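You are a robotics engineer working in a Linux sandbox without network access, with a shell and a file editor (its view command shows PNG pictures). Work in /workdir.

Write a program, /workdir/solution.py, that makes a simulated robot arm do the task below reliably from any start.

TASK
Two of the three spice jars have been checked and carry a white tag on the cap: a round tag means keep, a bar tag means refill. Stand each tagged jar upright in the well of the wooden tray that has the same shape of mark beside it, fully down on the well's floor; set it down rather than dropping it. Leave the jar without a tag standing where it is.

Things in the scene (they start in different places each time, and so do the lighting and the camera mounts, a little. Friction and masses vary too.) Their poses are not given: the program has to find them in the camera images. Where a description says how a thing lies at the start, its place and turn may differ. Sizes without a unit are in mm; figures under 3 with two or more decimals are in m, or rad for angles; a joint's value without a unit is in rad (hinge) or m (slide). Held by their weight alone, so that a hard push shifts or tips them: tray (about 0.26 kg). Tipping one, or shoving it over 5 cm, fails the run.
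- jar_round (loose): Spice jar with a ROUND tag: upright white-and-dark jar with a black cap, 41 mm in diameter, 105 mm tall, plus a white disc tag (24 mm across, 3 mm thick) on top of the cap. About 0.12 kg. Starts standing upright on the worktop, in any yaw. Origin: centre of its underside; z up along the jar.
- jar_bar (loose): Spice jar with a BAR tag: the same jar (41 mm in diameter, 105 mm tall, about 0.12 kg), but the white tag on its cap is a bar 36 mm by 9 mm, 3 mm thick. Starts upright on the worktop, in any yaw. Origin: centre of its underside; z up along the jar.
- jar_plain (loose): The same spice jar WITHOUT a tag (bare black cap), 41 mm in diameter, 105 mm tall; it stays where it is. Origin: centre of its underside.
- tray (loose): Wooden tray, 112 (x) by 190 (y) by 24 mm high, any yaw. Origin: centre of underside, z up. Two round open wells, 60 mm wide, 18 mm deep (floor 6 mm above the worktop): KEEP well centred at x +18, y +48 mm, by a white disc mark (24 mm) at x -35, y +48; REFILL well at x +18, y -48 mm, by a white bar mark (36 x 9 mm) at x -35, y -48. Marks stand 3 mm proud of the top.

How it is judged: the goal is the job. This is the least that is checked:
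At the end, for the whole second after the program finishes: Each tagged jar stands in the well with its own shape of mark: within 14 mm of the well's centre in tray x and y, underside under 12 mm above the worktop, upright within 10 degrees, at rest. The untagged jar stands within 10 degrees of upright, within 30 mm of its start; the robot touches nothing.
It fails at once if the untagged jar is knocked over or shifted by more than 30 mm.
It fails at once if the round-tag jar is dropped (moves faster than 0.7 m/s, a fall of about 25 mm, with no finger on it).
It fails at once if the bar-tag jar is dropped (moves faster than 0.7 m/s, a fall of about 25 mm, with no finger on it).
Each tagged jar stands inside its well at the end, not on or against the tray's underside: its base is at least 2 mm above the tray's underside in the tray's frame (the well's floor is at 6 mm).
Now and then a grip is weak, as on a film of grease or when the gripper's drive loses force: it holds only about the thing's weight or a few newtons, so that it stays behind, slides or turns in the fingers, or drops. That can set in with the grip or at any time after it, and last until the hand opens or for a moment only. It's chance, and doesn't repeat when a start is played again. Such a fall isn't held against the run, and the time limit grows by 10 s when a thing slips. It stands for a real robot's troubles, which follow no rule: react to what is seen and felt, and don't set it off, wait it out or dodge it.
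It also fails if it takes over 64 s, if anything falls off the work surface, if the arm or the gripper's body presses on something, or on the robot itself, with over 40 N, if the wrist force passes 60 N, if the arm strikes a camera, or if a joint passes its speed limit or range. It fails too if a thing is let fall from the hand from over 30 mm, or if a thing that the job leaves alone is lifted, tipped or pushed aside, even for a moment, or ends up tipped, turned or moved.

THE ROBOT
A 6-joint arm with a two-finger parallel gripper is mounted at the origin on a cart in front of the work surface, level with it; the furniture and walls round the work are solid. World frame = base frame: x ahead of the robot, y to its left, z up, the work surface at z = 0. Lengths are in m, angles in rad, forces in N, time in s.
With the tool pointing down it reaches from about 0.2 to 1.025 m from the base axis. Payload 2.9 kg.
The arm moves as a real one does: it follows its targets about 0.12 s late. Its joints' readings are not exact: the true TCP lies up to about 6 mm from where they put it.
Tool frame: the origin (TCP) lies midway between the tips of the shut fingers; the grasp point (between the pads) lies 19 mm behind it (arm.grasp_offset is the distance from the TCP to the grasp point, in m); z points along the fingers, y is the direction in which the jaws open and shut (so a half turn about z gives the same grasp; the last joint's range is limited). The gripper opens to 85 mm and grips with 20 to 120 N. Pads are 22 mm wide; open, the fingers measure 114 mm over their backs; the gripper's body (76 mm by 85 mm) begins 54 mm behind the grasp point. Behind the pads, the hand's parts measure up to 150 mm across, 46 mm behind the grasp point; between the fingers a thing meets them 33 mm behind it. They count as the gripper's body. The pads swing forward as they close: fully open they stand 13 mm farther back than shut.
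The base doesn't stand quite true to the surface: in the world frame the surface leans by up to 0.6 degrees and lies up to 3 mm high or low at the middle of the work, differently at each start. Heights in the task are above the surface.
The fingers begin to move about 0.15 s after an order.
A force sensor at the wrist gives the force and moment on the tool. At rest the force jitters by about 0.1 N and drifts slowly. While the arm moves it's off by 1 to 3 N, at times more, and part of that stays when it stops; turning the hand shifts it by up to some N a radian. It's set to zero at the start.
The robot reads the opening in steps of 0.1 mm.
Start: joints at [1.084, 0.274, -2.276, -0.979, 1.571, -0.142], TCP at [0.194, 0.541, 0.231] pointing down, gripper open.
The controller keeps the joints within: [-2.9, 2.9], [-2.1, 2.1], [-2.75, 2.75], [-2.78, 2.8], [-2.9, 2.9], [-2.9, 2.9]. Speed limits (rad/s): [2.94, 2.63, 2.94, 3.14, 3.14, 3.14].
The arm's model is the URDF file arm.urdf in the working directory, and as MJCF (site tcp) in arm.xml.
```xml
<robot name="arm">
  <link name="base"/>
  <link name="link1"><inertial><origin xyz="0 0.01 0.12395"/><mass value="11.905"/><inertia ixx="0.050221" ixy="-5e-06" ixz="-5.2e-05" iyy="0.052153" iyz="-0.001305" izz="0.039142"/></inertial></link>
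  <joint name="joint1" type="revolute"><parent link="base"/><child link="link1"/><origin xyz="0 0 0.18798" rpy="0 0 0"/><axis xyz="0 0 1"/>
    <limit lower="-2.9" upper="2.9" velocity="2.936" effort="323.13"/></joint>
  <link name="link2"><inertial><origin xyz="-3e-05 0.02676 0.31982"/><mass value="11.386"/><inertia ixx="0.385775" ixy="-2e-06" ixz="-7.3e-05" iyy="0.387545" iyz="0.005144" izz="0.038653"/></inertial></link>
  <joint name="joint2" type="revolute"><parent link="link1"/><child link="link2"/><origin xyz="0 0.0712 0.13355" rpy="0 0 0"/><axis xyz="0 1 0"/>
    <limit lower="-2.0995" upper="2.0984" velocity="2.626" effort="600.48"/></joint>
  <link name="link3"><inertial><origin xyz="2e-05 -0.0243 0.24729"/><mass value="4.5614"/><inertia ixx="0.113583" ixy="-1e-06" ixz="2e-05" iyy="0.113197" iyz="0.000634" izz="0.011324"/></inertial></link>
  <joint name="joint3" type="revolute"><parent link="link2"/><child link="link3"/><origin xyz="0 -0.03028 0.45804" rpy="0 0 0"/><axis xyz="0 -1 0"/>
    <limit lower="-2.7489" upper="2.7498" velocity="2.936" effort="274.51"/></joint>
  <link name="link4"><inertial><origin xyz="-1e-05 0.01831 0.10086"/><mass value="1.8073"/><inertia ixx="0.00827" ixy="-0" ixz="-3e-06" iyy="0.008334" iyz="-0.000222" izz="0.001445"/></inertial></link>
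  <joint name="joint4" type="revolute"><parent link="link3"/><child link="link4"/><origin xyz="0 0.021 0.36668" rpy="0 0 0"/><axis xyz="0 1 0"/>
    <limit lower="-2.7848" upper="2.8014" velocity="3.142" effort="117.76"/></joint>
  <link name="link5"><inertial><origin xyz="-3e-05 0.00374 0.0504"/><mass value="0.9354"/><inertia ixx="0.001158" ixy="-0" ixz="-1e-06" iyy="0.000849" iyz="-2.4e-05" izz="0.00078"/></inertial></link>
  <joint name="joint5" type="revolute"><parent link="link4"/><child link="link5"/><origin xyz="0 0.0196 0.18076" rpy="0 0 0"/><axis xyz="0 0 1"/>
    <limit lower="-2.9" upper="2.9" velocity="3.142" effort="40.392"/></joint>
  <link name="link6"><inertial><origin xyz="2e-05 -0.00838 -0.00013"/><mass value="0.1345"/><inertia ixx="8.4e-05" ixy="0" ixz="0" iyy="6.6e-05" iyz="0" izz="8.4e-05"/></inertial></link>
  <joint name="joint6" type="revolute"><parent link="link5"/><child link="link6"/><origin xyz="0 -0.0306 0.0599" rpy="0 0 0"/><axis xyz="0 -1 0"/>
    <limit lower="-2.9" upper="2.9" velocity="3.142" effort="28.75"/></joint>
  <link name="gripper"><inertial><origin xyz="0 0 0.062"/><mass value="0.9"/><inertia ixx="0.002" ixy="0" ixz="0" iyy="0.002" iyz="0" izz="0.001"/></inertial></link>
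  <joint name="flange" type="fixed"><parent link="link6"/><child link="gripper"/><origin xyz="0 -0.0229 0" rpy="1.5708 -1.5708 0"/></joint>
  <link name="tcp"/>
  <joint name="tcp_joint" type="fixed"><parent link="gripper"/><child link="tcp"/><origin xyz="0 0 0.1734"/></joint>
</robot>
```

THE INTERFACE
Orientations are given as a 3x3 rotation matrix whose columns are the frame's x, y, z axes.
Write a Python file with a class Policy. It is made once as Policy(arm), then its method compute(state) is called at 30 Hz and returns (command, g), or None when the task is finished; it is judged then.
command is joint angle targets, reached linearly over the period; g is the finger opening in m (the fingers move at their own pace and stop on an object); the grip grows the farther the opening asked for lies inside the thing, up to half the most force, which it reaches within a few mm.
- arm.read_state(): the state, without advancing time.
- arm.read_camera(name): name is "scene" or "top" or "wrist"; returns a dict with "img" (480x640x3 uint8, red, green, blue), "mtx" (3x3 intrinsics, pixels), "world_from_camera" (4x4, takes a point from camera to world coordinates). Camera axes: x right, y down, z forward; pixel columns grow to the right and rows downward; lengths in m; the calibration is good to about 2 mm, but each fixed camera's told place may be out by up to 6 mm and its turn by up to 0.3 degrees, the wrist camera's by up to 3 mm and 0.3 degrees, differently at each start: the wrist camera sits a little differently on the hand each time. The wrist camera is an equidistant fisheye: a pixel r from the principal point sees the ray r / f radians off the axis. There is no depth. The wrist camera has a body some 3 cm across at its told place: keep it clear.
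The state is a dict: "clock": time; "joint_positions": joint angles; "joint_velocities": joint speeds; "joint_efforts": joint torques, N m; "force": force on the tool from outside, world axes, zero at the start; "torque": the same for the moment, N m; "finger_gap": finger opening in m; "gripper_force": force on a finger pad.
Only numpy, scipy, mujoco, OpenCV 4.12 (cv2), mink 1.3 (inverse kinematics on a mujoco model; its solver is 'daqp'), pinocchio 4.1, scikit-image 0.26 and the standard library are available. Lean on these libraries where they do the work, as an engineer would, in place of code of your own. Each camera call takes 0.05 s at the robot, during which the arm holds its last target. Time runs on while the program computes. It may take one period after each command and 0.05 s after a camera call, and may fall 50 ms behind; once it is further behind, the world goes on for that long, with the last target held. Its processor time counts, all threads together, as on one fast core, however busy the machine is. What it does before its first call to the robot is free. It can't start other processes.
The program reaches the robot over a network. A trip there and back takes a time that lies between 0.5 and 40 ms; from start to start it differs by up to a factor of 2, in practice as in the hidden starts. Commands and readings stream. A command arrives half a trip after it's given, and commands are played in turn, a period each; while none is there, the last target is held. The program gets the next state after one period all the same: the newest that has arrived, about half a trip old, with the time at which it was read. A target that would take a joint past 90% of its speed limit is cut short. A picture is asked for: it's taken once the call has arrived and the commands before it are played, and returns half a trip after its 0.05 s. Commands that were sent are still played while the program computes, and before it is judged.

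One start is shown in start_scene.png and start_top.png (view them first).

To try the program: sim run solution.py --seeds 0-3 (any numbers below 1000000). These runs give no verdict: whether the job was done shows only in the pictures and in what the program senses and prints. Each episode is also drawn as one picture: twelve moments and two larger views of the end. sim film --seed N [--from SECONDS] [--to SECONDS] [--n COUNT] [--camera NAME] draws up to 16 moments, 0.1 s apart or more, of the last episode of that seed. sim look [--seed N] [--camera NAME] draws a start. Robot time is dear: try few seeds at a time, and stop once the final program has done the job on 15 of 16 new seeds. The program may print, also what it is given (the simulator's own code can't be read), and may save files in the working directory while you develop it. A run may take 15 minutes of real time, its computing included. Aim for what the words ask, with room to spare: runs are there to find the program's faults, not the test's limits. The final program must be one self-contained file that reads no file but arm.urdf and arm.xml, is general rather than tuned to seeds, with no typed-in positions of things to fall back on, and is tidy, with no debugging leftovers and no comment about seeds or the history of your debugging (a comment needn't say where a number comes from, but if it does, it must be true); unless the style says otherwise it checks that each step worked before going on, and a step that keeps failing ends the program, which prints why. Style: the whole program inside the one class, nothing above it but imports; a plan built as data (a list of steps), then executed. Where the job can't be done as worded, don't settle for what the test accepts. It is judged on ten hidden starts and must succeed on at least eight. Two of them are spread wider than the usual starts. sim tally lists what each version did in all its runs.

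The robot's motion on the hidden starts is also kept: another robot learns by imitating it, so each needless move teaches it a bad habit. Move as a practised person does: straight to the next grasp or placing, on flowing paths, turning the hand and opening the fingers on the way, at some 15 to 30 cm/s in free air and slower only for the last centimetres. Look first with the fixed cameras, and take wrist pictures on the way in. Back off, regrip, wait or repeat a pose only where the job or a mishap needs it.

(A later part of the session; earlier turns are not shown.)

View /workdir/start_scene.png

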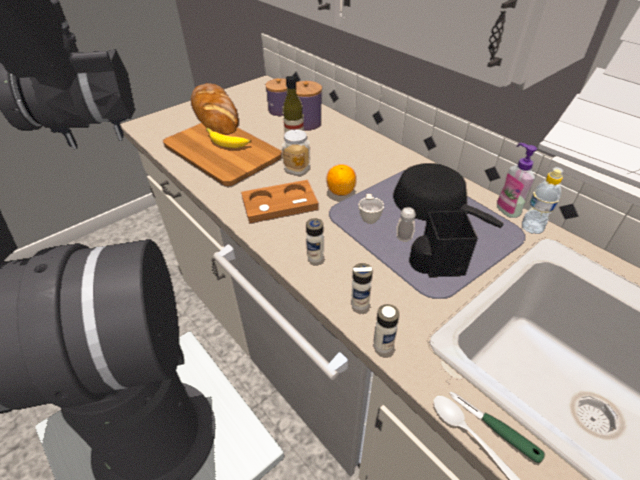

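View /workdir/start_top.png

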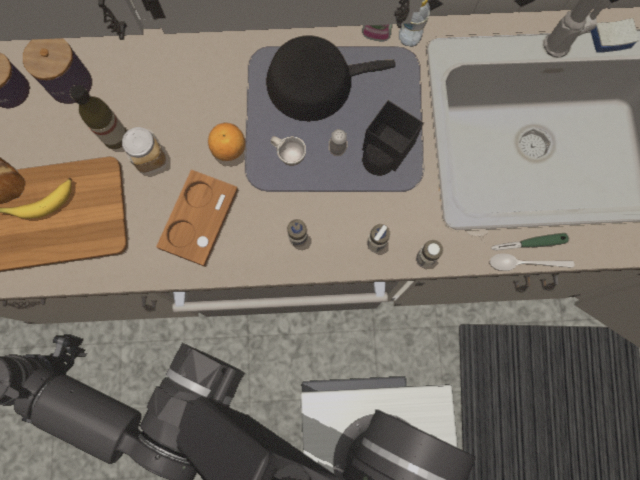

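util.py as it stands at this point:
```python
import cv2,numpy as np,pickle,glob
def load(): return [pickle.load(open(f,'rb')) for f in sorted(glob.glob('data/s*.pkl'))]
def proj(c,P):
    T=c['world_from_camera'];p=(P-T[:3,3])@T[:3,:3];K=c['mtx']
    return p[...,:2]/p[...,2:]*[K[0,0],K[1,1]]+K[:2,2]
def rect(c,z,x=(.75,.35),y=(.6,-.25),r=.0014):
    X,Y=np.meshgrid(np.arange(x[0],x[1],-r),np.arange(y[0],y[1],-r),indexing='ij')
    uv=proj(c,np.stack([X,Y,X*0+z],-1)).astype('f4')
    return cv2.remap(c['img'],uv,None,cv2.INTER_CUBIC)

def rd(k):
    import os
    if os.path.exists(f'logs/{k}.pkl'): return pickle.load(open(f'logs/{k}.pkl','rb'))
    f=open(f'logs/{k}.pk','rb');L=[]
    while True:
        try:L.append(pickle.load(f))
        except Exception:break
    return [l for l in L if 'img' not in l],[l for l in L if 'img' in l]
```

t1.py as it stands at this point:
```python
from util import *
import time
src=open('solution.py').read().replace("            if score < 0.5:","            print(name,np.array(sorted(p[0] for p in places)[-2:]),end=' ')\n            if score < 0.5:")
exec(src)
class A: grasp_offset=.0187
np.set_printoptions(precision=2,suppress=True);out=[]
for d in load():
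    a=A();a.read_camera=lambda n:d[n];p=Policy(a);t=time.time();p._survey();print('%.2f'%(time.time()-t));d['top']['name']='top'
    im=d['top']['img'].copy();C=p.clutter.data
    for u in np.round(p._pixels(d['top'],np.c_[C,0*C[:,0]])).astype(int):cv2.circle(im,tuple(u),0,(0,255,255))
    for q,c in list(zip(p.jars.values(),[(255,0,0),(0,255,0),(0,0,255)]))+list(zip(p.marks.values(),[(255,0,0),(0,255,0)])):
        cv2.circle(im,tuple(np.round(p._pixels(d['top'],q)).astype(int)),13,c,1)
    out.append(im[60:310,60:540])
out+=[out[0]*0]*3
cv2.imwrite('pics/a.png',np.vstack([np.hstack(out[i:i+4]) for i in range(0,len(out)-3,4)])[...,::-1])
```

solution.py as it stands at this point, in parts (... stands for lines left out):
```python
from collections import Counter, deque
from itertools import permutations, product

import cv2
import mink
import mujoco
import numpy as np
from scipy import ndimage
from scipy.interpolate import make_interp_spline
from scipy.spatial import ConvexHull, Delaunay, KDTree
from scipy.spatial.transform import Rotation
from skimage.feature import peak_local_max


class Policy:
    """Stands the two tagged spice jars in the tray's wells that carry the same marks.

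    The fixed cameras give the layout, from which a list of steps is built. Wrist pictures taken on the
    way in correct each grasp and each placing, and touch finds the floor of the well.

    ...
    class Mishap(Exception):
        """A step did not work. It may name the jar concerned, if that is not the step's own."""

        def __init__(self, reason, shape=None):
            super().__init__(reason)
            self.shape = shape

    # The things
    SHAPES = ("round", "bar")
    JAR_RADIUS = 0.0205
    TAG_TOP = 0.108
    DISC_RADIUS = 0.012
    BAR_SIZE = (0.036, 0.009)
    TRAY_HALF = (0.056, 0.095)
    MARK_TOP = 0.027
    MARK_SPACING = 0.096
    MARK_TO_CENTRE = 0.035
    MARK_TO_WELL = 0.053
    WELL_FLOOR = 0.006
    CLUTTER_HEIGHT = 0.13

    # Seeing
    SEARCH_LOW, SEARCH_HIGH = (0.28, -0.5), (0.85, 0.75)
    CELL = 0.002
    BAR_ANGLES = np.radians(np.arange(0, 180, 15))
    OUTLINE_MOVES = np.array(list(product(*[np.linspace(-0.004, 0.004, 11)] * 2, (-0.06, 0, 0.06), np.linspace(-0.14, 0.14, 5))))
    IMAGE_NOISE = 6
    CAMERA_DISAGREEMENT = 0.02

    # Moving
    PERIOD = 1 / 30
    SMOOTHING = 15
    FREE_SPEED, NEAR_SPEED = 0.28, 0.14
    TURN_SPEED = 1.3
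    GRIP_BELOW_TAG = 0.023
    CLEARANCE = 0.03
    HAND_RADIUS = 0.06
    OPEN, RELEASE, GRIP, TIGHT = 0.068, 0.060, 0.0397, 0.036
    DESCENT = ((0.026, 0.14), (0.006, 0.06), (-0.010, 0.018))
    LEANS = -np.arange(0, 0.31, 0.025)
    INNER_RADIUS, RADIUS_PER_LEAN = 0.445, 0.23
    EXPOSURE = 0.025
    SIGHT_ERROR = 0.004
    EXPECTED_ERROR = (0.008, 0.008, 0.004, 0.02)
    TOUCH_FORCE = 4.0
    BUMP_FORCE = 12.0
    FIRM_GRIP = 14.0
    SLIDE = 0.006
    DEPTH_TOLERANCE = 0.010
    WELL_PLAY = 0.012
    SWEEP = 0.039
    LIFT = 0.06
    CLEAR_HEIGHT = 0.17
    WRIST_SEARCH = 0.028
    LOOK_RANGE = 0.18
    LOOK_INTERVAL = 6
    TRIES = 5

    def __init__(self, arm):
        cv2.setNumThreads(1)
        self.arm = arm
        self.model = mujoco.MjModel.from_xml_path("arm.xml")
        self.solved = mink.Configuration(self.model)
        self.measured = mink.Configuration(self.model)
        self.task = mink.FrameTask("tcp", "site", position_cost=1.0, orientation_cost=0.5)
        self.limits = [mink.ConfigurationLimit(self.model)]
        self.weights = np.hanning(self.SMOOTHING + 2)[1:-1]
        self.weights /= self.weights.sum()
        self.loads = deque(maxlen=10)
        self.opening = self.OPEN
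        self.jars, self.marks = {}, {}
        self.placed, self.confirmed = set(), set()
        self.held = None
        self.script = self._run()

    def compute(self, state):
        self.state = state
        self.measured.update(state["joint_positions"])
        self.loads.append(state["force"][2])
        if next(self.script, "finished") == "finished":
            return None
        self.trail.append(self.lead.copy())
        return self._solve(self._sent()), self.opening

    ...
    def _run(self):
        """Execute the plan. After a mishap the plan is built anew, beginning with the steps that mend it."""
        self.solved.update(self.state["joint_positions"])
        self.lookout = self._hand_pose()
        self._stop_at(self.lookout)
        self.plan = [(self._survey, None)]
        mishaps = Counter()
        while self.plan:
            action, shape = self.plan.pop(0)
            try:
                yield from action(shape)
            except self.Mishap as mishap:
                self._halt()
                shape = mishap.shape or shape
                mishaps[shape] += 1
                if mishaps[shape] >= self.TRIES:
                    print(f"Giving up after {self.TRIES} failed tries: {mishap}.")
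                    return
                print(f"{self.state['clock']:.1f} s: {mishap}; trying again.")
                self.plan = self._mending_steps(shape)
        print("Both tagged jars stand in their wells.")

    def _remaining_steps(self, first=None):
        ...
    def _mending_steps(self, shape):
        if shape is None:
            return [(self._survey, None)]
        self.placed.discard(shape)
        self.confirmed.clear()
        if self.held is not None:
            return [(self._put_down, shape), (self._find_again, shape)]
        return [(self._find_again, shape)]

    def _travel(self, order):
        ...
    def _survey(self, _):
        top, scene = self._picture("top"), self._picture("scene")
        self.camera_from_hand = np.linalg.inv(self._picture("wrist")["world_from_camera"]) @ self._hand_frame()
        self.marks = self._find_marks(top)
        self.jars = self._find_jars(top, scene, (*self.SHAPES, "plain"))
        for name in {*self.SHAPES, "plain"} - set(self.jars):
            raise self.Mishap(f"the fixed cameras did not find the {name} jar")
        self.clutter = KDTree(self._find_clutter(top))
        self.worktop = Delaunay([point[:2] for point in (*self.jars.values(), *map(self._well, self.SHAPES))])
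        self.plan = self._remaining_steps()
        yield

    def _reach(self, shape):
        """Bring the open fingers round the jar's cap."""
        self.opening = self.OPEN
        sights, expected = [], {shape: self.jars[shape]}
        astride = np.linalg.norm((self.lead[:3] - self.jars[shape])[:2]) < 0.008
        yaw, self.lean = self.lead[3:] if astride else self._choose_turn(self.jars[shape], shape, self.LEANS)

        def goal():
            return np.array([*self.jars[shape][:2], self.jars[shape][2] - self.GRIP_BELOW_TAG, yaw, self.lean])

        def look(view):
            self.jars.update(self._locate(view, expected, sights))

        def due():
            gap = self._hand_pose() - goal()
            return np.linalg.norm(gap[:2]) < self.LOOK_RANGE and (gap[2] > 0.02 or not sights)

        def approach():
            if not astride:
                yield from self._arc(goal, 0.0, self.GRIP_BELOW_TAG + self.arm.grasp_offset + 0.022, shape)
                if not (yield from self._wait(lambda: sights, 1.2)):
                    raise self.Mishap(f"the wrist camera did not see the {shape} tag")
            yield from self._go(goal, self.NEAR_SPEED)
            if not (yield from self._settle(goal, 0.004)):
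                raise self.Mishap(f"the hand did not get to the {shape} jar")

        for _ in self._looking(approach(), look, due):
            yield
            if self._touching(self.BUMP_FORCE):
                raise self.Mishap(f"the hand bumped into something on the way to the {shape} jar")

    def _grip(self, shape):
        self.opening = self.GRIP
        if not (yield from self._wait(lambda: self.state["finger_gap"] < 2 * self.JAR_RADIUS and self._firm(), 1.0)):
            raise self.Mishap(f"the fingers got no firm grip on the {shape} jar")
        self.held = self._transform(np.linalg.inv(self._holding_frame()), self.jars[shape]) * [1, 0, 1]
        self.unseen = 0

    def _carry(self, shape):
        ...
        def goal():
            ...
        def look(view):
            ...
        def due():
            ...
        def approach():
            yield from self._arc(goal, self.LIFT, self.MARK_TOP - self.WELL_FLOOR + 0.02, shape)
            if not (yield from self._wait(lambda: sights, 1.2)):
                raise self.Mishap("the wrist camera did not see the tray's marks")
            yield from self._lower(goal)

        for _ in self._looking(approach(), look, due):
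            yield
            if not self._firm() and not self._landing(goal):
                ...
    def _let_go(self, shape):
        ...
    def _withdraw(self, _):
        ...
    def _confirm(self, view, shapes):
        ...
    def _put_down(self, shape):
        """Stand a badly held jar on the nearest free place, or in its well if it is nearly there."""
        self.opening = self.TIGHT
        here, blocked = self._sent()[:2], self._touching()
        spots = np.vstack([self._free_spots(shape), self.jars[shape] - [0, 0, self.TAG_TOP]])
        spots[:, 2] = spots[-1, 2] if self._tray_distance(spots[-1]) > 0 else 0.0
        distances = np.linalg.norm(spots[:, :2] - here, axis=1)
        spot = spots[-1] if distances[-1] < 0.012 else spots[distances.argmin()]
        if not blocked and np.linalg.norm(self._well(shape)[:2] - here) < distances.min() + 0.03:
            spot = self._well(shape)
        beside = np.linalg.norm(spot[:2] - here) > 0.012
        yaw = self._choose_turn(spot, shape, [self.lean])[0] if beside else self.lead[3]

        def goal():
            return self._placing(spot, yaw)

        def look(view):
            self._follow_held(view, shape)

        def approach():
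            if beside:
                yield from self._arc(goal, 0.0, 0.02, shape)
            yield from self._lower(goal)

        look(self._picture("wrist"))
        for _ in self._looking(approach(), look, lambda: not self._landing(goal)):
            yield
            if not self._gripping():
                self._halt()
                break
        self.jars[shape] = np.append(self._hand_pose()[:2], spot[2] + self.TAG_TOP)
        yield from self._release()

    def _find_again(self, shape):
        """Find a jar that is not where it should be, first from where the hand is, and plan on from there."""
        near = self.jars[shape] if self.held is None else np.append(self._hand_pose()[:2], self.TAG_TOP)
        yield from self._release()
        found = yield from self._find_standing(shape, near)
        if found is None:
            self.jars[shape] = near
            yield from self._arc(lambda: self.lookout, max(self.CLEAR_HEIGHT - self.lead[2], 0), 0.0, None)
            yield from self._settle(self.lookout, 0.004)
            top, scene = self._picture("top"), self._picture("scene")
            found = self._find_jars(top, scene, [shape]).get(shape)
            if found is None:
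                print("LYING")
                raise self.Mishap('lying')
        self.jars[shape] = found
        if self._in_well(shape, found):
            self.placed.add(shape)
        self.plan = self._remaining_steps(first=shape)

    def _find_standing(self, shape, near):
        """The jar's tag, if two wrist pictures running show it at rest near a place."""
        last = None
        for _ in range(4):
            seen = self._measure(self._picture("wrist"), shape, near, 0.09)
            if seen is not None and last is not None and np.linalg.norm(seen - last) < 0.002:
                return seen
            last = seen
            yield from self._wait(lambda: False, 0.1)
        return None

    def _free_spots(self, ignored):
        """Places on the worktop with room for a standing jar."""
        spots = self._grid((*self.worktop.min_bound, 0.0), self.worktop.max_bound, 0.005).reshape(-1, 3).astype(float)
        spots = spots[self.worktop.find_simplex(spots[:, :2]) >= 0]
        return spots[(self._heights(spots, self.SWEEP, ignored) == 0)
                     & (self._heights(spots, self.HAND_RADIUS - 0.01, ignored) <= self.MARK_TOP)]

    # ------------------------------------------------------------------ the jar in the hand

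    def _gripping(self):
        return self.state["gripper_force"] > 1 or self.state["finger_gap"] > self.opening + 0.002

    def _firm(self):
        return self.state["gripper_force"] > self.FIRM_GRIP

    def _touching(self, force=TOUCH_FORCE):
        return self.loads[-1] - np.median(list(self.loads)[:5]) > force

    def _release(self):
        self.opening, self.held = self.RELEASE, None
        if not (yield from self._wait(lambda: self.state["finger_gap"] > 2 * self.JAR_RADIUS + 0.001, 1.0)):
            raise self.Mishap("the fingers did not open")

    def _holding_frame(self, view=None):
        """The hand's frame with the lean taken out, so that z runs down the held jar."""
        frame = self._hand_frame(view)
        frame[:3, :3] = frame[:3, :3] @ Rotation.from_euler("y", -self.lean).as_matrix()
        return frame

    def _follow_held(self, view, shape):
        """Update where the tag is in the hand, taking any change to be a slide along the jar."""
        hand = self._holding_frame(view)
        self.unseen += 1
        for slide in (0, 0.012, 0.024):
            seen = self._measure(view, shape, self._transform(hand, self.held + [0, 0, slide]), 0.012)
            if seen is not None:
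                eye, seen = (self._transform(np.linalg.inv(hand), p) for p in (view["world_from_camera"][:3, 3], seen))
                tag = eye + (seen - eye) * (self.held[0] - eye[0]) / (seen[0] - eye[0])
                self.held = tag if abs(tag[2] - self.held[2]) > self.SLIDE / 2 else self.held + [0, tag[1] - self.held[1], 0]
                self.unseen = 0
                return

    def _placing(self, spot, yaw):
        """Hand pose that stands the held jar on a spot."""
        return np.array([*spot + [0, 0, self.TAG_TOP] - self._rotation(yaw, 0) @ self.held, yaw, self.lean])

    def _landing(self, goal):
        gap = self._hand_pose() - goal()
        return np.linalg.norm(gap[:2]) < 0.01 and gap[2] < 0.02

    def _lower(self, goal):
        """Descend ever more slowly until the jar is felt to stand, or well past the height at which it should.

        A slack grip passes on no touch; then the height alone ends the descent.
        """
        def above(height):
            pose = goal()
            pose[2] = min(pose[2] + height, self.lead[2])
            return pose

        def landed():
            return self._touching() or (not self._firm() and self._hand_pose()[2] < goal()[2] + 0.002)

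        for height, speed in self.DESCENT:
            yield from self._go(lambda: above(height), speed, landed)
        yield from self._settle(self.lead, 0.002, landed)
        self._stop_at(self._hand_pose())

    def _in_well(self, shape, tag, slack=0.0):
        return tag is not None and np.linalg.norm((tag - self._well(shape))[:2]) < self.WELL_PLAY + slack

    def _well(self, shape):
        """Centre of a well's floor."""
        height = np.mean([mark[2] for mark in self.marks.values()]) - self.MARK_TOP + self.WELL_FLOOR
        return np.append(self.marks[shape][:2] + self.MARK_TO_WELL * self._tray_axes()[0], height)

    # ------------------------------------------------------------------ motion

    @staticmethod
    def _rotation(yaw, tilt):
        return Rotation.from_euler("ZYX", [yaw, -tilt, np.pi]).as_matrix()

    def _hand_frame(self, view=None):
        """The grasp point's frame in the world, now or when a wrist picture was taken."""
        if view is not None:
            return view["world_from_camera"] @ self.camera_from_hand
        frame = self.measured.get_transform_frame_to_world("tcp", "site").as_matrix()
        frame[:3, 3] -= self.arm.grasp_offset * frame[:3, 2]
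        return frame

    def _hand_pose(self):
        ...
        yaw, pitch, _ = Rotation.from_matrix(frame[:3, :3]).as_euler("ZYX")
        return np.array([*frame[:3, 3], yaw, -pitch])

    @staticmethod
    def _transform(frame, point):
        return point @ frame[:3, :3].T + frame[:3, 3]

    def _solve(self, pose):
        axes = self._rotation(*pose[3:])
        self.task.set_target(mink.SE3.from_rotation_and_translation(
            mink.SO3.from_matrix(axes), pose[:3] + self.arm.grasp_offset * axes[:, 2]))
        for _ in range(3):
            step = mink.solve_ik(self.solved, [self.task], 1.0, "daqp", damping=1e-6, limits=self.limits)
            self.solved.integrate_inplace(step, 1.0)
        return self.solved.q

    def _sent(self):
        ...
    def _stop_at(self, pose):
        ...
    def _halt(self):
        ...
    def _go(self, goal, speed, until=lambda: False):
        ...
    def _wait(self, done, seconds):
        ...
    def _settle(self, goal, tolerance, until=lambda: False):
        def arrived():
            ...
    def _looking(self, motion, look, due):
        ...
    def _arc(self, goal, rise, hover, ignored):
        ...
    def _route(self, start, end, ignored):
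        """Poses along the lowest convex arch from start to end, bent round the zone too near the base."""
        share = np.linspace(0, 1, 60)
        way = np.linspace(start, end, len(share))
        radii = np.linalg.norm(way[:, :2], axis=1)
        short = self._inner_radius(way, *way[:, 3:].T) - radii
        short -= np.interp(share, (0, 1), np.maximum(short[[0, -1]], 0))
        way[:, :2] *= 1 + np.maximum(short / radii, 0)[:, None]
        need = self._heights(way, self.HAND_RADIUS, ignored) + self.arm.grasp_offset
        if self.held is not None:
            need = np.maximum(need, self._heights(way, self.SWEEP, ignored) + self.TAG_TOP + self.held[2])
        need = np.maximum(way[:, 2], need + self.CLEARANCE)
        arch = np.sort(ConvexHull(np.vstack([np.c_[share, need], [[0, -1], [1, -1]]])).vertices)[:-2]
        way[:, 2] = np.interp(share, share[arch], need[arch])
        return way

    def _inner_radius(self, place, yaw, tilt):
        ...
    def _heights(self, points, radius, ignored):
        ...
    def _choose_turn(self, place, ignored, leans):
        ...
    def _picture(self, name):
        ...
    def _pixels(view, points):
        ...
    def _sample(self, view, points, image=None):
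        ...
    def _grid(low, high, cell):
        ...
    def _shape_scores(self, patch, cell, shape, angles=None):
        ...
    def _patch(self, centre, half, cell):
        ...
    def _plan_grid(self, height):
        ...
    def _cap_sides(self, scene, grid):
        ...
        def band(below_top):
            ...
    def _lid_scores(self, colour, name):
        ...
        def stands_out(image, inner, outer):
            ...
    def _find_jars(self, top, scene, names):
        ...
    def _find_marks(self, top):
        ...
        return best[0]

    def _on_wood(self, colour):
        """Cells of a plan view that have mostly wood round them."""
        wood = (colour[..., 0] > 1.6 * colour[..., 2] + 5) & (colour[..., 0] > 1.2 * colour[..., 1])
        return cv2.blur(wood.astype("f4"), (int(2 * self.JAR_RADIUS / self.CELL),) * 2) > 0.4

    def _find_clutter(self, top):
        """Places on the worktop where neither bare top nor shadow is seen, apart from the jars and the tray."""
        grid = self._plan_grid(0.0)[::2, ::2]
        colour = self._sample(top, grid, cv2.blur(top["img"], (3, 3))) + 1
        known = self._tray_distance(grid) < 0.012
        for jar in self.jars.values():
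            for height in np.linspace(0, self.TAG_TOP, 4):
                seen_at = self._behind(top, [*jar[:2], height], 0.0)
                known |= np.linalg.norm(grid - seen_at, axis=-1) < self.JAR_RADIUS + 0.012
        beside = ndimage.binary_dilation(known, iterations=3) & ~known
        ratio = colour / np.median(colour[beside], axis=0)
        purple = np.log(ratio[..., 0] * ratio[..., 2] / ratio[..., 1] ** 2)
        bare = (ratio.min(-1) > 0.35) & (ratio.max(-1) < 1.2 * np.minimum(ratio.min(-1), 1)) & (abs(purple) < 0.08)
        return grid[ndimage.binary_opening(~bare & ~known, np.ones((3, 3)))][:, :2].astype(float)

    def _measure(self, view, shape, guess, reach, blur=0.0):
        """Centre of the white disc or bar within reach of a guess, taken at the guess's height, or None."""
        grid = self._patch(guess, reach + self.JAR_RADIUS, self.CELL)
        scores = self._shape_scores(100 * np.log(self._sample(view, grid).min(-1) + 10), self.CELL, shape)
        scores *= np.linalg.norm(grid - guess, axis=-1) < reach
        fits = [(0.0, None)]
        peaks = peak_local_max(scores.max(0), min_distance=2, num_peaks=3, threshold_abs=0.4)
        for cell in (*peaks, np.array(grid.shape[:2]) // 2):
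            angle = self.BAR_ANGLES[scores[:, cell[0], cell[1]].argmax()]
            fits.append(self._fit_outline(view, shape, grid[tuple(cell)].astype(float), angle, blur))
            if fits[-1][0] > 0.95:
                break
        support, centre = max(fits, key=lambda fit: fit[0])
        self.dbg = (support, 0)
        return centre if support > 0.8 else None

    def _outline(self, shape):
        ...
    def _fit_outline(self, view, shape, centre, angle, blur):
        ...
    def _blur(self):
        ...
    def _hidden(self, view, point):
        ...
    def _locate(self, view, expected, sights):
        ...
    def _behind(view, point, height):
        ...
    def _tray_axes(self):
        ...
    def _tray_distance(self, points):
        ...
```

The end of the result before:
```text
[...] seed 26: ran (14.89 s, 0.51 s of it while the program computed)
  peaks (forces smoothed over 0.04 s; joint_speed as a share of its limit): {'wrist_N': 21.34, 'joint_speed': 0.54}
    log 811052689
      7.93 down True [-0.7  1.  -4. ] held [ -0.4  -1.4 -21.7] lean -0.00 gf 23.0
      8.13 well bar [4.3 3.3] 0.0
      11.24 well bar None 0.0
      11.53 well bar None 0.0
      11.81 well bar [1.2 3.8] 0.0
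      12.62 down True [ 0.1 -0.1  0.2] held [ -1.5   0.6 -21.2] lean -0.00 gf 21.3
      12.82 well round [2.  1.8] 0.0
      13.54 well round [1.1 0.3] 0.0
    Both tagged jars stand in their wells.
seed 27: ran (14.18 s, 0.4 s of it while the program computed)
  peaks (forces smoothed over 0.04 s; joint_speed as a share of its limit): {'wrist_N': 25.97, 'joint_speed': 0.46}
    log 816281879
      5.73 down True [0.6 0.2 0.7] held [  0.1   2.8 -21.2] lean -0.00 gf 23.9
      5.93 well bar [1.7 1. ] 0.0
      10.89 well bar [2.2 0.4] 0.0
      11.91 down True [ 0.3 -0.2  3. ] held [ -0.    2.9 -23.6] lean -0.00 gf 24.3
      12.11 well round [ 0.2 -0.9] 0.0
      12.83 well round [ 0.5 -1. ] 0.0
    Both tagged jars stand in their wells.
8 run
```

```bash
cd /workdir; python - <<'E'
s=open('solution.py').read()
def rep(a,b):
    global s
    assert s.count(a)>=1,a
    s=s.replace(a,b)
def between(a,b,new):
    global s
    i=s.index(a);j=s.index(b,i);s=s[:i]+new+s[j:]
between("    # The things","    def __init__(self, arm)",'''    # The things
    SHAPES = ("round", "bar")
    JAR_RADIUS = 0.0205
    TAG_TOP = 0.108
    CAP_LENGTH = 0.025          # from the top of the tag to the white neck
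    DISC_RADIUS = 0.012
    BAR_SIZE = (0.036, 0.009)
    TRAY_HALF = (0.056, 0.095)
    TRAY_TOP, MARK_TOP, WELL_FLOOR = 0.024, 0.027, 0.006
    MARK_SPACING, MARK_TO_CENTRE, MARK_TO_WELL = 0.096, 0.035, 0.053
    WELL_PLAY = 0.012
    CLUTTER_HEIGHT = 0.13       # assumed for whatever else stands on the worktop

    # Seeing
    SEARCH_LOW, SEARCH_HIGH = (0.28, -0.5), (0.85, 0.75)
    CELL = 0.002
    BAR_ANGLES = np.radians(np.arange(0, 180, 15))
    OUTLINE_MOVES = np.array(list(product(*[np.linspace(-0.004, 0.004, 11)] * 2,       # shift
                                          (-0.06, 0, 0.06), np.linspace(-0.14, 0.14, 5))))  # scale, turn
    IMAGE_NOISE = 6
    EXPOSURE = 0.025
    CAMERA_DISAGREEMENT = 0.02
    WRIST_SEARCH = 0.028
    SIGHT_ERROR = 0.004         # rad
    EXPECTED_ERROR = (0.008, 0.008, 0.004, 0.02)    # x, y, z, yaw before the wrist camera has looked
    LOOK_RANGE = 0.18
    LOOK_INTERVAL = 6           # periods

    # Moving
    PERIOD = 1 / 30
    SMOOTHING = 15              # periods
    FREE_SPEED, NEAR_SPEED, TURN_SPEED = 0.28, 0.14, 1.1
    DESCENT = ((0.028, 0.14), (0.007, 0.055), (-0.010, 0.018))  # down to this height above the floor, at this speed
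    INNER_RADIUS, RADIUS_PER_LEAN = 0.445, 0.23
    LEANS = -np.arange(0, 0.31, 0.025)
    CLEARANCE = 0.03
    HAND_RADIUS, SWEEP = 0.06, 0.039    # room kept round the hand and round a carried jar
    LIFT, CLEAR_HEIGHT, TURNING_HEIGHT = 0.06, 0.17, 0.25
    HAND_SPHERES = np.array([(0, side * y, z, r) for side in (-1, 1) for y, z, r in
                             ((0.037, 0.004, 0.012), (0.042, -0.018, 0.014), (0.05, -0.046, 0.02))]
                            + [(0, 0, -0.09, 0.048), (0, 0, -0.15, 0.048), (0.05, 0, -0.135, 0.028),
                               (0.08, 0.007, -0.123, 0.025), (0, 0, -0.25, 0.05), (0, 0, -0.208, 0.055)])

    # Gripping and feeling
    OPEN, RELEASE, SHUT = 0.068, 0.060, 0.035
    GRIP_BELOW_TAG = 0.023
    FIRM_GRIP, TOUCH_FORCE, BUMP_FORCE = 14.0, 4.0, 12.0
    SLIDE = 0.006
    DEPTH_TOLERANCE = 0.010
    TRIES = 5

''')
rep("self.opening = self.GRIP\n","self.opening = self.SHUT\n")
rep("        self.opening = self.TIGHT\n","")
rep('''return self.state["gripper_force"] > 1 or self.state["finger_gap"] > self.opening + 0.002''','''return self.state["finger_gap"] > (self.SHUT + 2 * self.JAR_RADIUS) / 2''')
rep("        if self.held is not None:\n            return [(self._put_down","        if self.held is not None and self._gripping():\n            return [(self._put_down")
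rep("if not self._firm() and not self._landing(goal):","if not self._gripping() or not (self._firm() or self._landing(goal)):")
rep("        self.plan = self._remaining_steps()\n","        self.first_top = top\n        self.plan = self._remaining_steps()\n")
rep('''                yield from self._arc(goal, 0.0, self.GRIP_BELOW_TAG + self.arm.grasp_offset + 0.022, shape)
''','''                hover = self.GRIP_BELOW_TAG + self.arm.grasp_offset + 0.022
                yield from self._arc(goal, max(goal()[2] + hover - self.lead[2], 0), hover, shape)
''')
rep("astride = np.linalg.norm((self.lead[:3] - self.jars[shape])[:2]) < 0.008","astride = np.linalg.norm((self.lead[:3] - self.jars[shape])[:2]) < 0.008 and self.lead[2] < self.CLEAR_HEIGHT")
between("    def _find_again","    def _free_spots",'''    def _find_again(self, shape):
        """Find a jar that is not where it should be, first from where the hand is, and plan on from there."""
        if self.held is not None:
            self.jars[shape] = np.append(self._hand_pose()[:2], self.jars[shape][2])
        yield from self._release()
        tag = yield from self._find_standing(shape)
        if tag is None:
            yield from self._arc(lambda: self.lookout, max(self.CLEAR_HEIGHT - self.lead[2], 0), 0.0, None)
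            yield from self._settle(self.lookout, 0.004)
            top = self._picture("top")
            tag = self._find_jars(top, self._picture("scene"), [shape]).get(shape)
            if tag is None:
                self.jars[shape], self.fallen_axis = self._find_fallen(top, shape)
                self.plan = [(self._stand_up, shape)]
                return
            tag = self._behind(top, tag, self._floor(tag) + self.TAG_TOP)
        self.jars[shape] = tag
        if self._in_well(shape, tag):
            self.placed.add(shape)
        self.plan = self._remaining_steps(first=shape)

    def _find_standing(self, shape):
        """The jar's tag, if two wrist pictures running show it at rest near where it was last known."""
        last = None
        for _ in range(4):
            view, seen = self._picture("wrist"), None
            for height in (self.jars[shape][2], self.TAG_TOP + self.TRAY_TOP):
                if seen is None:
                    seen = self._measure(view, shape, np.append(self.jars[shape][:2], height), 0.09)
            if seen is not None and self._hidden(view, seen):
                seen = None
            if seen is not None and last is not None and np.linalg.norm(seen - last) < 0.002:
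                return self._behind(view, seen, self._floor(seen) + self.TAG_TOP) if self._floor(seen) else seen
            last = seen
            yield from self._wait(lambda: False, 0.1)
        return None

    def _stand_up(self, shape):
        """Take a fallen jar by its cap with the hand aslant, turn it upright and stand it on a free place."""
        pick, place = self._plan_standing_up(shape)
        self.lean = place[4]

        def high(pose):
            return np.array([*pose[:2], self.TURNING_HEIGHT, *pose[3:]])

        def guarded(*motions):
            for _ in chain(*motions):
                yield
                if self._touching(self.BUMP_FORCE):
                    raise self.Mishap(f"the hand bumped into something beside the fallen {shape} jar")

        yield from guarded(self._arc(lambda: high(pick), 0.0, 0.0, shape),
                           self._go(pick + [0, 0, 0.07, 0, 0], self.FREE_SPEED), self._settle(lambda: self.lead, 0.003))
        pick[:2] += self._refine_fallen(self._picture("wrist"), shape)
        yield from guarded(self._go(pick + [0, 0, 0.05, 0, 0], self.NEAR_SPEED), self._go(pick, 0.05), self._settle(pick, 0.003))
        yield from self._close(shape)
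        for _ in chain(self._go(high(pick), self.FREE_SPEED), self._arc(lambda: high(place), 0.0, 0.0, shape),
                       self._lower(lambda: place)):
            yield
            if not self._gripping():
                raise self.Mishap(f"the fallen {shape} jar slipped out of the fingers")
        self.jars[shape] = place[:3] + [0, 0, self.GRIP_BELOW_TAG]
        yield from self._release()
        yield from self._go(high(place), self.FREE_SPEED)
        self.plan = self._remaining_steps(first=shape)

    def _plan_standing_up(self, shape):
        """Hand poses for picking the fallen jar up and for standing it down, a quarter turn of tilt apart."""
        heading = np.arctan2(*self.fallen_axis[::-1])
        spots = self._free_spots(shape, 0.02)
        options = []
        for slant, side in product(np.radians((45, 35, 55, 25, 15)), (1, -1)):
            bearing = np.arctan2(*self.jars[shape][1::-1])
            yaw = bearing + (heading + np.pi * (side > 0) - bearing + np.pi) % (2 * np.pi) - np.pi
            pick = np.array([*self.jars[shape] + [0, 0, 0.005], yaw, side * slant])
            if not self._hand_fits(pick[None], shape)[0]:
                continue
            places = np.array([(*spot[:2], self.TAG_TOP - self.GRIP_BELOW_TAG, np.arctan2(spot[1], spot[0]) + turn,
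                                side * (slant - np.pi / 2)) for spot in spots for turn in np.radians(range(-120, 121, 20))])
            for place in places[self._hand_fits(places, shape)] if len(places) else ():
                cost = 5 * np.linalg.norm(place[:2] - pick[:2]) + 0.3 * abs(place[3] - yaw) + 2 * abs(slant - np.pi / 4)
                options.append((cost + 30 * max(self.INNER_RADIUS - np.linalg.norm(place[:2]), 0), pick, place))
        unreachable = set()
        for _, pick, place in sorted(options, key=lambda option: option[0]):
            turns = [tuple(pick[3:]), (round(place[3] - np.arctan2(place[1], place[0]), 2), place[4])]
            if unreachable.isdisjoint(turns):
                failed = self._first_unreachable(pick, place)
                if failed is None:
                    return pick, place
                unreachable.add(turns[failed])
        raise self.Hopeless(f"the {shape} jar has fallen where the hand has no room to stand it up")

    def _hand_fits(self, poses, ignored):
        """Which poses keep the hand above the things round it, and the wrist from reaching over the far clutter."""
        axes = Rotation.from_euler("ZYX", np.c_[poses[:, 3], -poses[:, 4], np.full(len(poses), np.pi)])
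        fits = np.ones(len(poses), bool)
        for *centre, radius in self.HAND_SPHERES:
            points = poses[:, :3] + axes.apply(centre)
            fits &= points[:, 2] - radius > self._heights(points, radius + 0.004, ignored) + 0.004
        return fits & (points[:, 0] < self.worktop.max_bound[0] + 0.06)

    def _first_unreachable(self, pick, place):
        """0 if the arm cannot get to the first pose, 1 if it cannot go on to the second, else None."""
        arm, pose = mink.Configuration(self.model, self.solved.q), self.lead
        for index, goal in enumerate((pick, place)):
            high = np.array([*goal[:2], self.TURNING_HEIGHT, *goal[3:]])
            for pose in (*self._route(pose, high, None)[::4], *np.linspace(high, goal, 5), high):
                joints = self._solve(arm, pose, 5)
                wrist = arm.get_transform_frame_to_world("link4", "body").translation()
                if (np.any(abs(joints) > self.model.jnt_range[:, 1] - 0.01) or np.sin(joints[4]) < 0.35
                        or wrist[2] < 0.14 or (np.linalg.norm(wrist[:2]) < 0.2 and wrist[2] < 0.28)):
                    return index
        return None

''')
rep("def _free_spots(self, ignored):","def _free_spots(self, ignored, spacing):")
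rep("self.worktop.max_bound, 0.005)","self.worktop.max_bound, spacing)")
rep("self._free_spots(shape), self.jars","self._free_spots(shape, 0.005), self.jars")
rep('''    def _grip(self, shape):
        self.opening = self.SHUT
        if not (yield from self._wait(lambda: self.state["finger_gap"] < 2 * self.JAR_RADIUS and self._firm(), 1.0)):
            raise self.Mishap(f"the fingers got no firm grip on the {shape} jar")
''','''    def _grip(self, shape):
        yield from self._close(shape)
''')
rep("    def _release(self):",'''    def _close(self, shape):
        self.opening = self.SHUT
        if not (yield from self._wait(lambda: self.state["finger_gap"] < 2 * self.JAR_RADIUS and self._firm(), 1.0)):
            raise self.Mishap(f"the fingers got no firm grip on the {shape} jar")

    def _release(self):''')
between("    def _solve","    def _sent",'''    def _solve(self, arm, pose, iterations=3):
        """Move a model of the arm to a hand pose and give its joint angles."""
        axes = self._rotation(*pose[3:])
        self.task.set_target(mink.SE3.from_rotation_and_translation(
            mink.SO3.from_matrix(axes), pose[:3] + self.arm.grasp_offset * axes[:, 2]))
        for _ in range(iterations):
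            arm.integrate_inplace(mink.solve_ik(arm, [self.task], 1.0, "daqp", damping=1e-6, limits=self.limits), 1.0)
        return arm.q

''')
rep("self._solve(self._sent())","self._solve(self.solved, self._sent())")
rep("    def _in_well",'''    def _floor(self, point):
        """Height of what a jar at a place stands on."""
        if any(np.linalg.norm((point - self._well(shape))[:2]) < 2 * self.WELL_PLAY for shape in self.SHAPES):
            return self.WELL_FLOOR
        return self.TRAY_TOP * (self._tray_distance(point) == 0)

    def _in_well''')
rep("    def _blur",'''    def _fallen_scores(self, view, grid, angles, changed=None):
        """How much each cell looks like the grip point of a lying jar, for each heading of its cap."""
        grey = np.log(self._sample(view, grid).mean(-1) + 10)
        x, y = np.mgrid[-45:46, -45:46] * self.CELL
        neck = self.GRIP_BELOW_TAG - self.CAP_LENGTH
        scores = []
        for angle in angles:
            along, across = x * np.cos(angle) + y * np.sin(angle), y * np.cos(angle) - x * np.sin(angle)

            def mean(image, start, end, left, right):
                box = (along > start) & (along < end) & (across > left) & (across < right)
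                return cv2.filter2D(image, -1, (box / box.sum()).astype("f4"))

            cap = mean(grey, neck, neck + 0.018, -0.018, 0.018)
            score = (mean(grey, neck - 0.01, neck, -0.014, 0.014) - cap).clip(0)
            for side in ((-0.03, -0.021), (0.021, 0.03)):
                score *= np.sqrt((mean(grey, neck, neck + 0.018, *side) - cap).clip(0))
            if changed is not None:
                score *= mean(changed, neck, neck + 0.018, -0.018, 0.018) * mean(changed, -0.082, neck, -0.018, 0.018) ** 2
            scores.append(score)
        return np.array(scores)

    def _find_fallen(self, top, shape):
        """Grip point and axis of a jar lying where the first picture showed none."""
        grid = self._plan_grid(self.JAR_RADIUS)[::1, ::1]
        change = np.log((self._sample(top, grid) + 10) / (self._sample(self.first_top, grid) + 10))
        change = cv2.blur(change - np.median(change, axis=(0, 1)), (2, 2))
        changed = ((abs(change).max(-1) > 0.25) | (np.ptp(change, axis=-1) > 0.1)).astype("f4")
        for name, jar in self.jars.items():
            if name != shape:
                changed[self._covered(top, grid, jar, self.JAR_RADIUS + 0.004)] = 0
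        angles = np.radians(np.arange(0, 360, 10))
        seen = cv2.blur(changed, (10, 10)) > 0.6
        if seen.any():
            window = ndimage.find_objects(ndimage.maximum_filter(seen, 50).astype(int))[0]
            scores = self._fallen_scores(top, grid[window], angles, changed[window].copy())
            turn, *cell = np.unravel_index(scores.argmax(), scores.shape)
            self.fs = scores.max()
            if scores.max() > 0.08:
                return grid[window][tuple(cell)].astype(float), np.array([np.cos(angles[turn]), np.sin(angles[turn])])
        raise self.Hopeless(f"the {shape} jar is nowhere to be seen on the worktop")

    def _refine_fallen(self, view, shape):
        """How far the wrist camera puts the fallen jar's grip point from where the top camera did."""
        upper_side = self.jars[shape] + [0, 0, 0.8 * self.JAR_RADIUS]
        grid = self._patch(upper_side, 0.06, self.CELL)
        scores = self._fallen_scores(view, grid, [np.arctan2(*self.fallen_axis[::-1])])[0]
        scores *= np.linalg.norm(grid - upper_side, axis=-1) < self.WRIST_SEARCH
        self.fs = scores.max()
        if scores.max() < 0.15:
            raise self.Mishap(f"the wrist camera did not see the fallen {shape} jar")
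        return (grid[scores > 0.9 * scores.max()].mean(0) - upper_side)[:2]

    def _blur''')
between("    def _find_clutter","    def _measure",'''    def _find_clutter(self, top):
        """Places that show neither bare worktop, shadow nor the flat purple mat, apart from the jars and the tray."""
        grid = self._plan_grid(0.0)[::2, ::2]
        colour = self._sample(top, grid, cv2.blur(top["img"], (3, 3))) + 1
        known = self._tray_distance(grid) < 0.012
        for jar in self.jars.values():
            known |= self._covered(top, grid, jar, self.JAR_RADIUS + 0.012)
        ratio = colour / np.median(colour[ndimage.binary_dilation(known, iterations=3) & ~known], axis=0)
        purple = cv2.blur(np.log(ratio[..., 0] * ratio[..., 2] / ratio[..., 1] ** 2), (3, 3))
        flat = (ratio.min(-1) > 0.35) & (ratio.max(-1) < 1.2 * np.minimum(ratio.min(-1), 1)) & (abs(purple) < 0.08)
        tinted = (purple > 0.06) & (ratio[..., 2] > ratio[..., 0]) & (ratio.min(-1) > 0.35)
        if tinted.any():
            mat = abs(np.log(colour / np.median(colour[tinted], axis=0))).max(-1) < 0.1
            labels, _ = ndimage.label(ndimage.binary_opening(mat))
            mat &= labels == np.bincount(labels[tinted], minlength=2)[1:].argmax() + 1
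            flat = np.where(convex_hull_image(mat), mat, flat)
        return grid[ndimage.binary_opening(~flat & ~known, np.ones((3, 3)))][:, :2].astype(float)

    def _covered(self, view, grid, jar, radius):
        """Cells of a plan view behind a standing jar."""
        axis = [self._behind(view, jar - [0, 0, depth], grid[0, 0, 2]) for depth in np.linspace(0, self.TAG_TOP, 4)]
        return np.any([np.linalg.norm(grid - point, axis=-1) < radius for point in axis], axis=0)

''')
rep("[::1, ::1]","")
rep('''            self.shape = shape
''','''            self.shape = shape

    class Hopeless(Exception):
        """Trying again cannot help."""
''')
rep("            except self.Mishap as mishap:",'''            except self.Hopeless as reason:
                print(f"Giving up: {reason}.")
                return
            except self.Mishap as mishap:''')
rep("import permutations, product","import chain, permutations, product")
rep("from skimage.feature import peak_local_max\n","from skimage.feature import peak_local_max\nfrom skimage.morphology import convex_hull_image\n")
open('solution.py','w').write(s)
E
cat > t5.py <<'E'
from util import *
import time,os
exec(open('solution.py').read())
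class A: grasp_offset=.0187
np.set_printoptions(precision=3,suppress=True,linewidth=200)
def mk(V,q):
    a=A();it=iter(V);a.read_camera=lambda n:next(it);p=Policy(a);p.measured.update(q);p.solved.update(q);p.lead=p._hand_pose();next(p._survey(None));return p
if __name__=='__main__':
  out=[]
  for k,sh in (('781556566','bar'),('796933158','round'),('794195638','bar'),('791798901','bar')):
    log,V=rd(k);p=mk(V,log[0]['joint_positions']);t=time.time();im=V[-2]['img'].copy()
    try:
        print('standing',p._find_jars(V[-2],V[-1],[sh]))
        p.jars[sh],p.fallen_axis=p._find_fallen(V[-2],sh);print(p.jars[sh],p.fallen_axis,p.fs,time.time()-t)
        u=p._pixels(V[-2],[p.jars[sh],p.jars[sh]-.085*np.r_[p.fallen_axis,0]]).round().astype(int);cv2.line(im,u[0],u[1],(255,0,0));cv2.circle(im,u[0],3,(0,255,0))
        t=time.time();print(p._plan_standing_up(sh),time.time()-t)
    except p.Hopeless as e:print(e,getattr(p,'fs',0))
    out.append(cv2.resize(im[80:330,100:480],(760,500),interpolation=cv2.INTER_CUBIC))
  cv2.imwrite('pics/c.png',np.vstack([np.hstack(out[:2]),np.hstack(out[2:])])[...,::-1])
  out=[];seen=[]
  for f in sorted(glob.glob('logs/*')):
    log,V=rd(os.path.basename(f).split('.')[0])
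    if len(V)<3 or V[2]['t']>0 or any(np.allclose(V[0]['world_from_camera'],w) for w in seen):continue
    seen.append(V[0]['world_from_camera']);p=mk(V,log[0]['joint_positions']);im=V[0]['img'].copy();C=p.clutter.data
    for u in np.round(p._pixels(V[0],np.c_[C,0*C[:,0]])).astype(int):cv2.circle(im,tuple(u),0,(0,255,255))
    for q,c in zip(p.jars.values(),[(255,0,0),(0,255,0),(0,0,255)]):cv2.circle(im,tuple(np.round(p._pixels(V[0],q)).astype(int)),13,c,1)
    out.append(im[70:300,90:490])
  out+=[out[0]*0]*4
  cv2.imwrite('pics/a.png',np.vstack([np.hstack(out[i:i+5]) for i in range(0,len(out)-4,5)])[...,::-1])
E
python t5.py
```

View /workdir/pics/a.png

View /workdir/pics/c.png

```text
standing {}
the bar jar is nowhere to be seen on the worktop 0.056253966
standing {}
[0.67  0.514 0.021] [0.174 0.985] 0.8843398 1.643951654434204
the round jar has fallen where the hand has no room to stand it up 0.8843398
standing {}
[0.594 0.346 0.021] [0.174 0.985] 1.0130675 2.045400857925415
the bar jar has fallen where the hand has no room to stand it up 1.0130675
standing {}
[0.49  0.212 0.021] [0. 1.] 0.4447057 1.9895188808441162
(array([ 0.49 ,  0.212,  0.026, -1.571,  0.785]), array([ 0.494,  0.224,  0.085, -1.32 , -0.785])) 0.14402246475219727
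```

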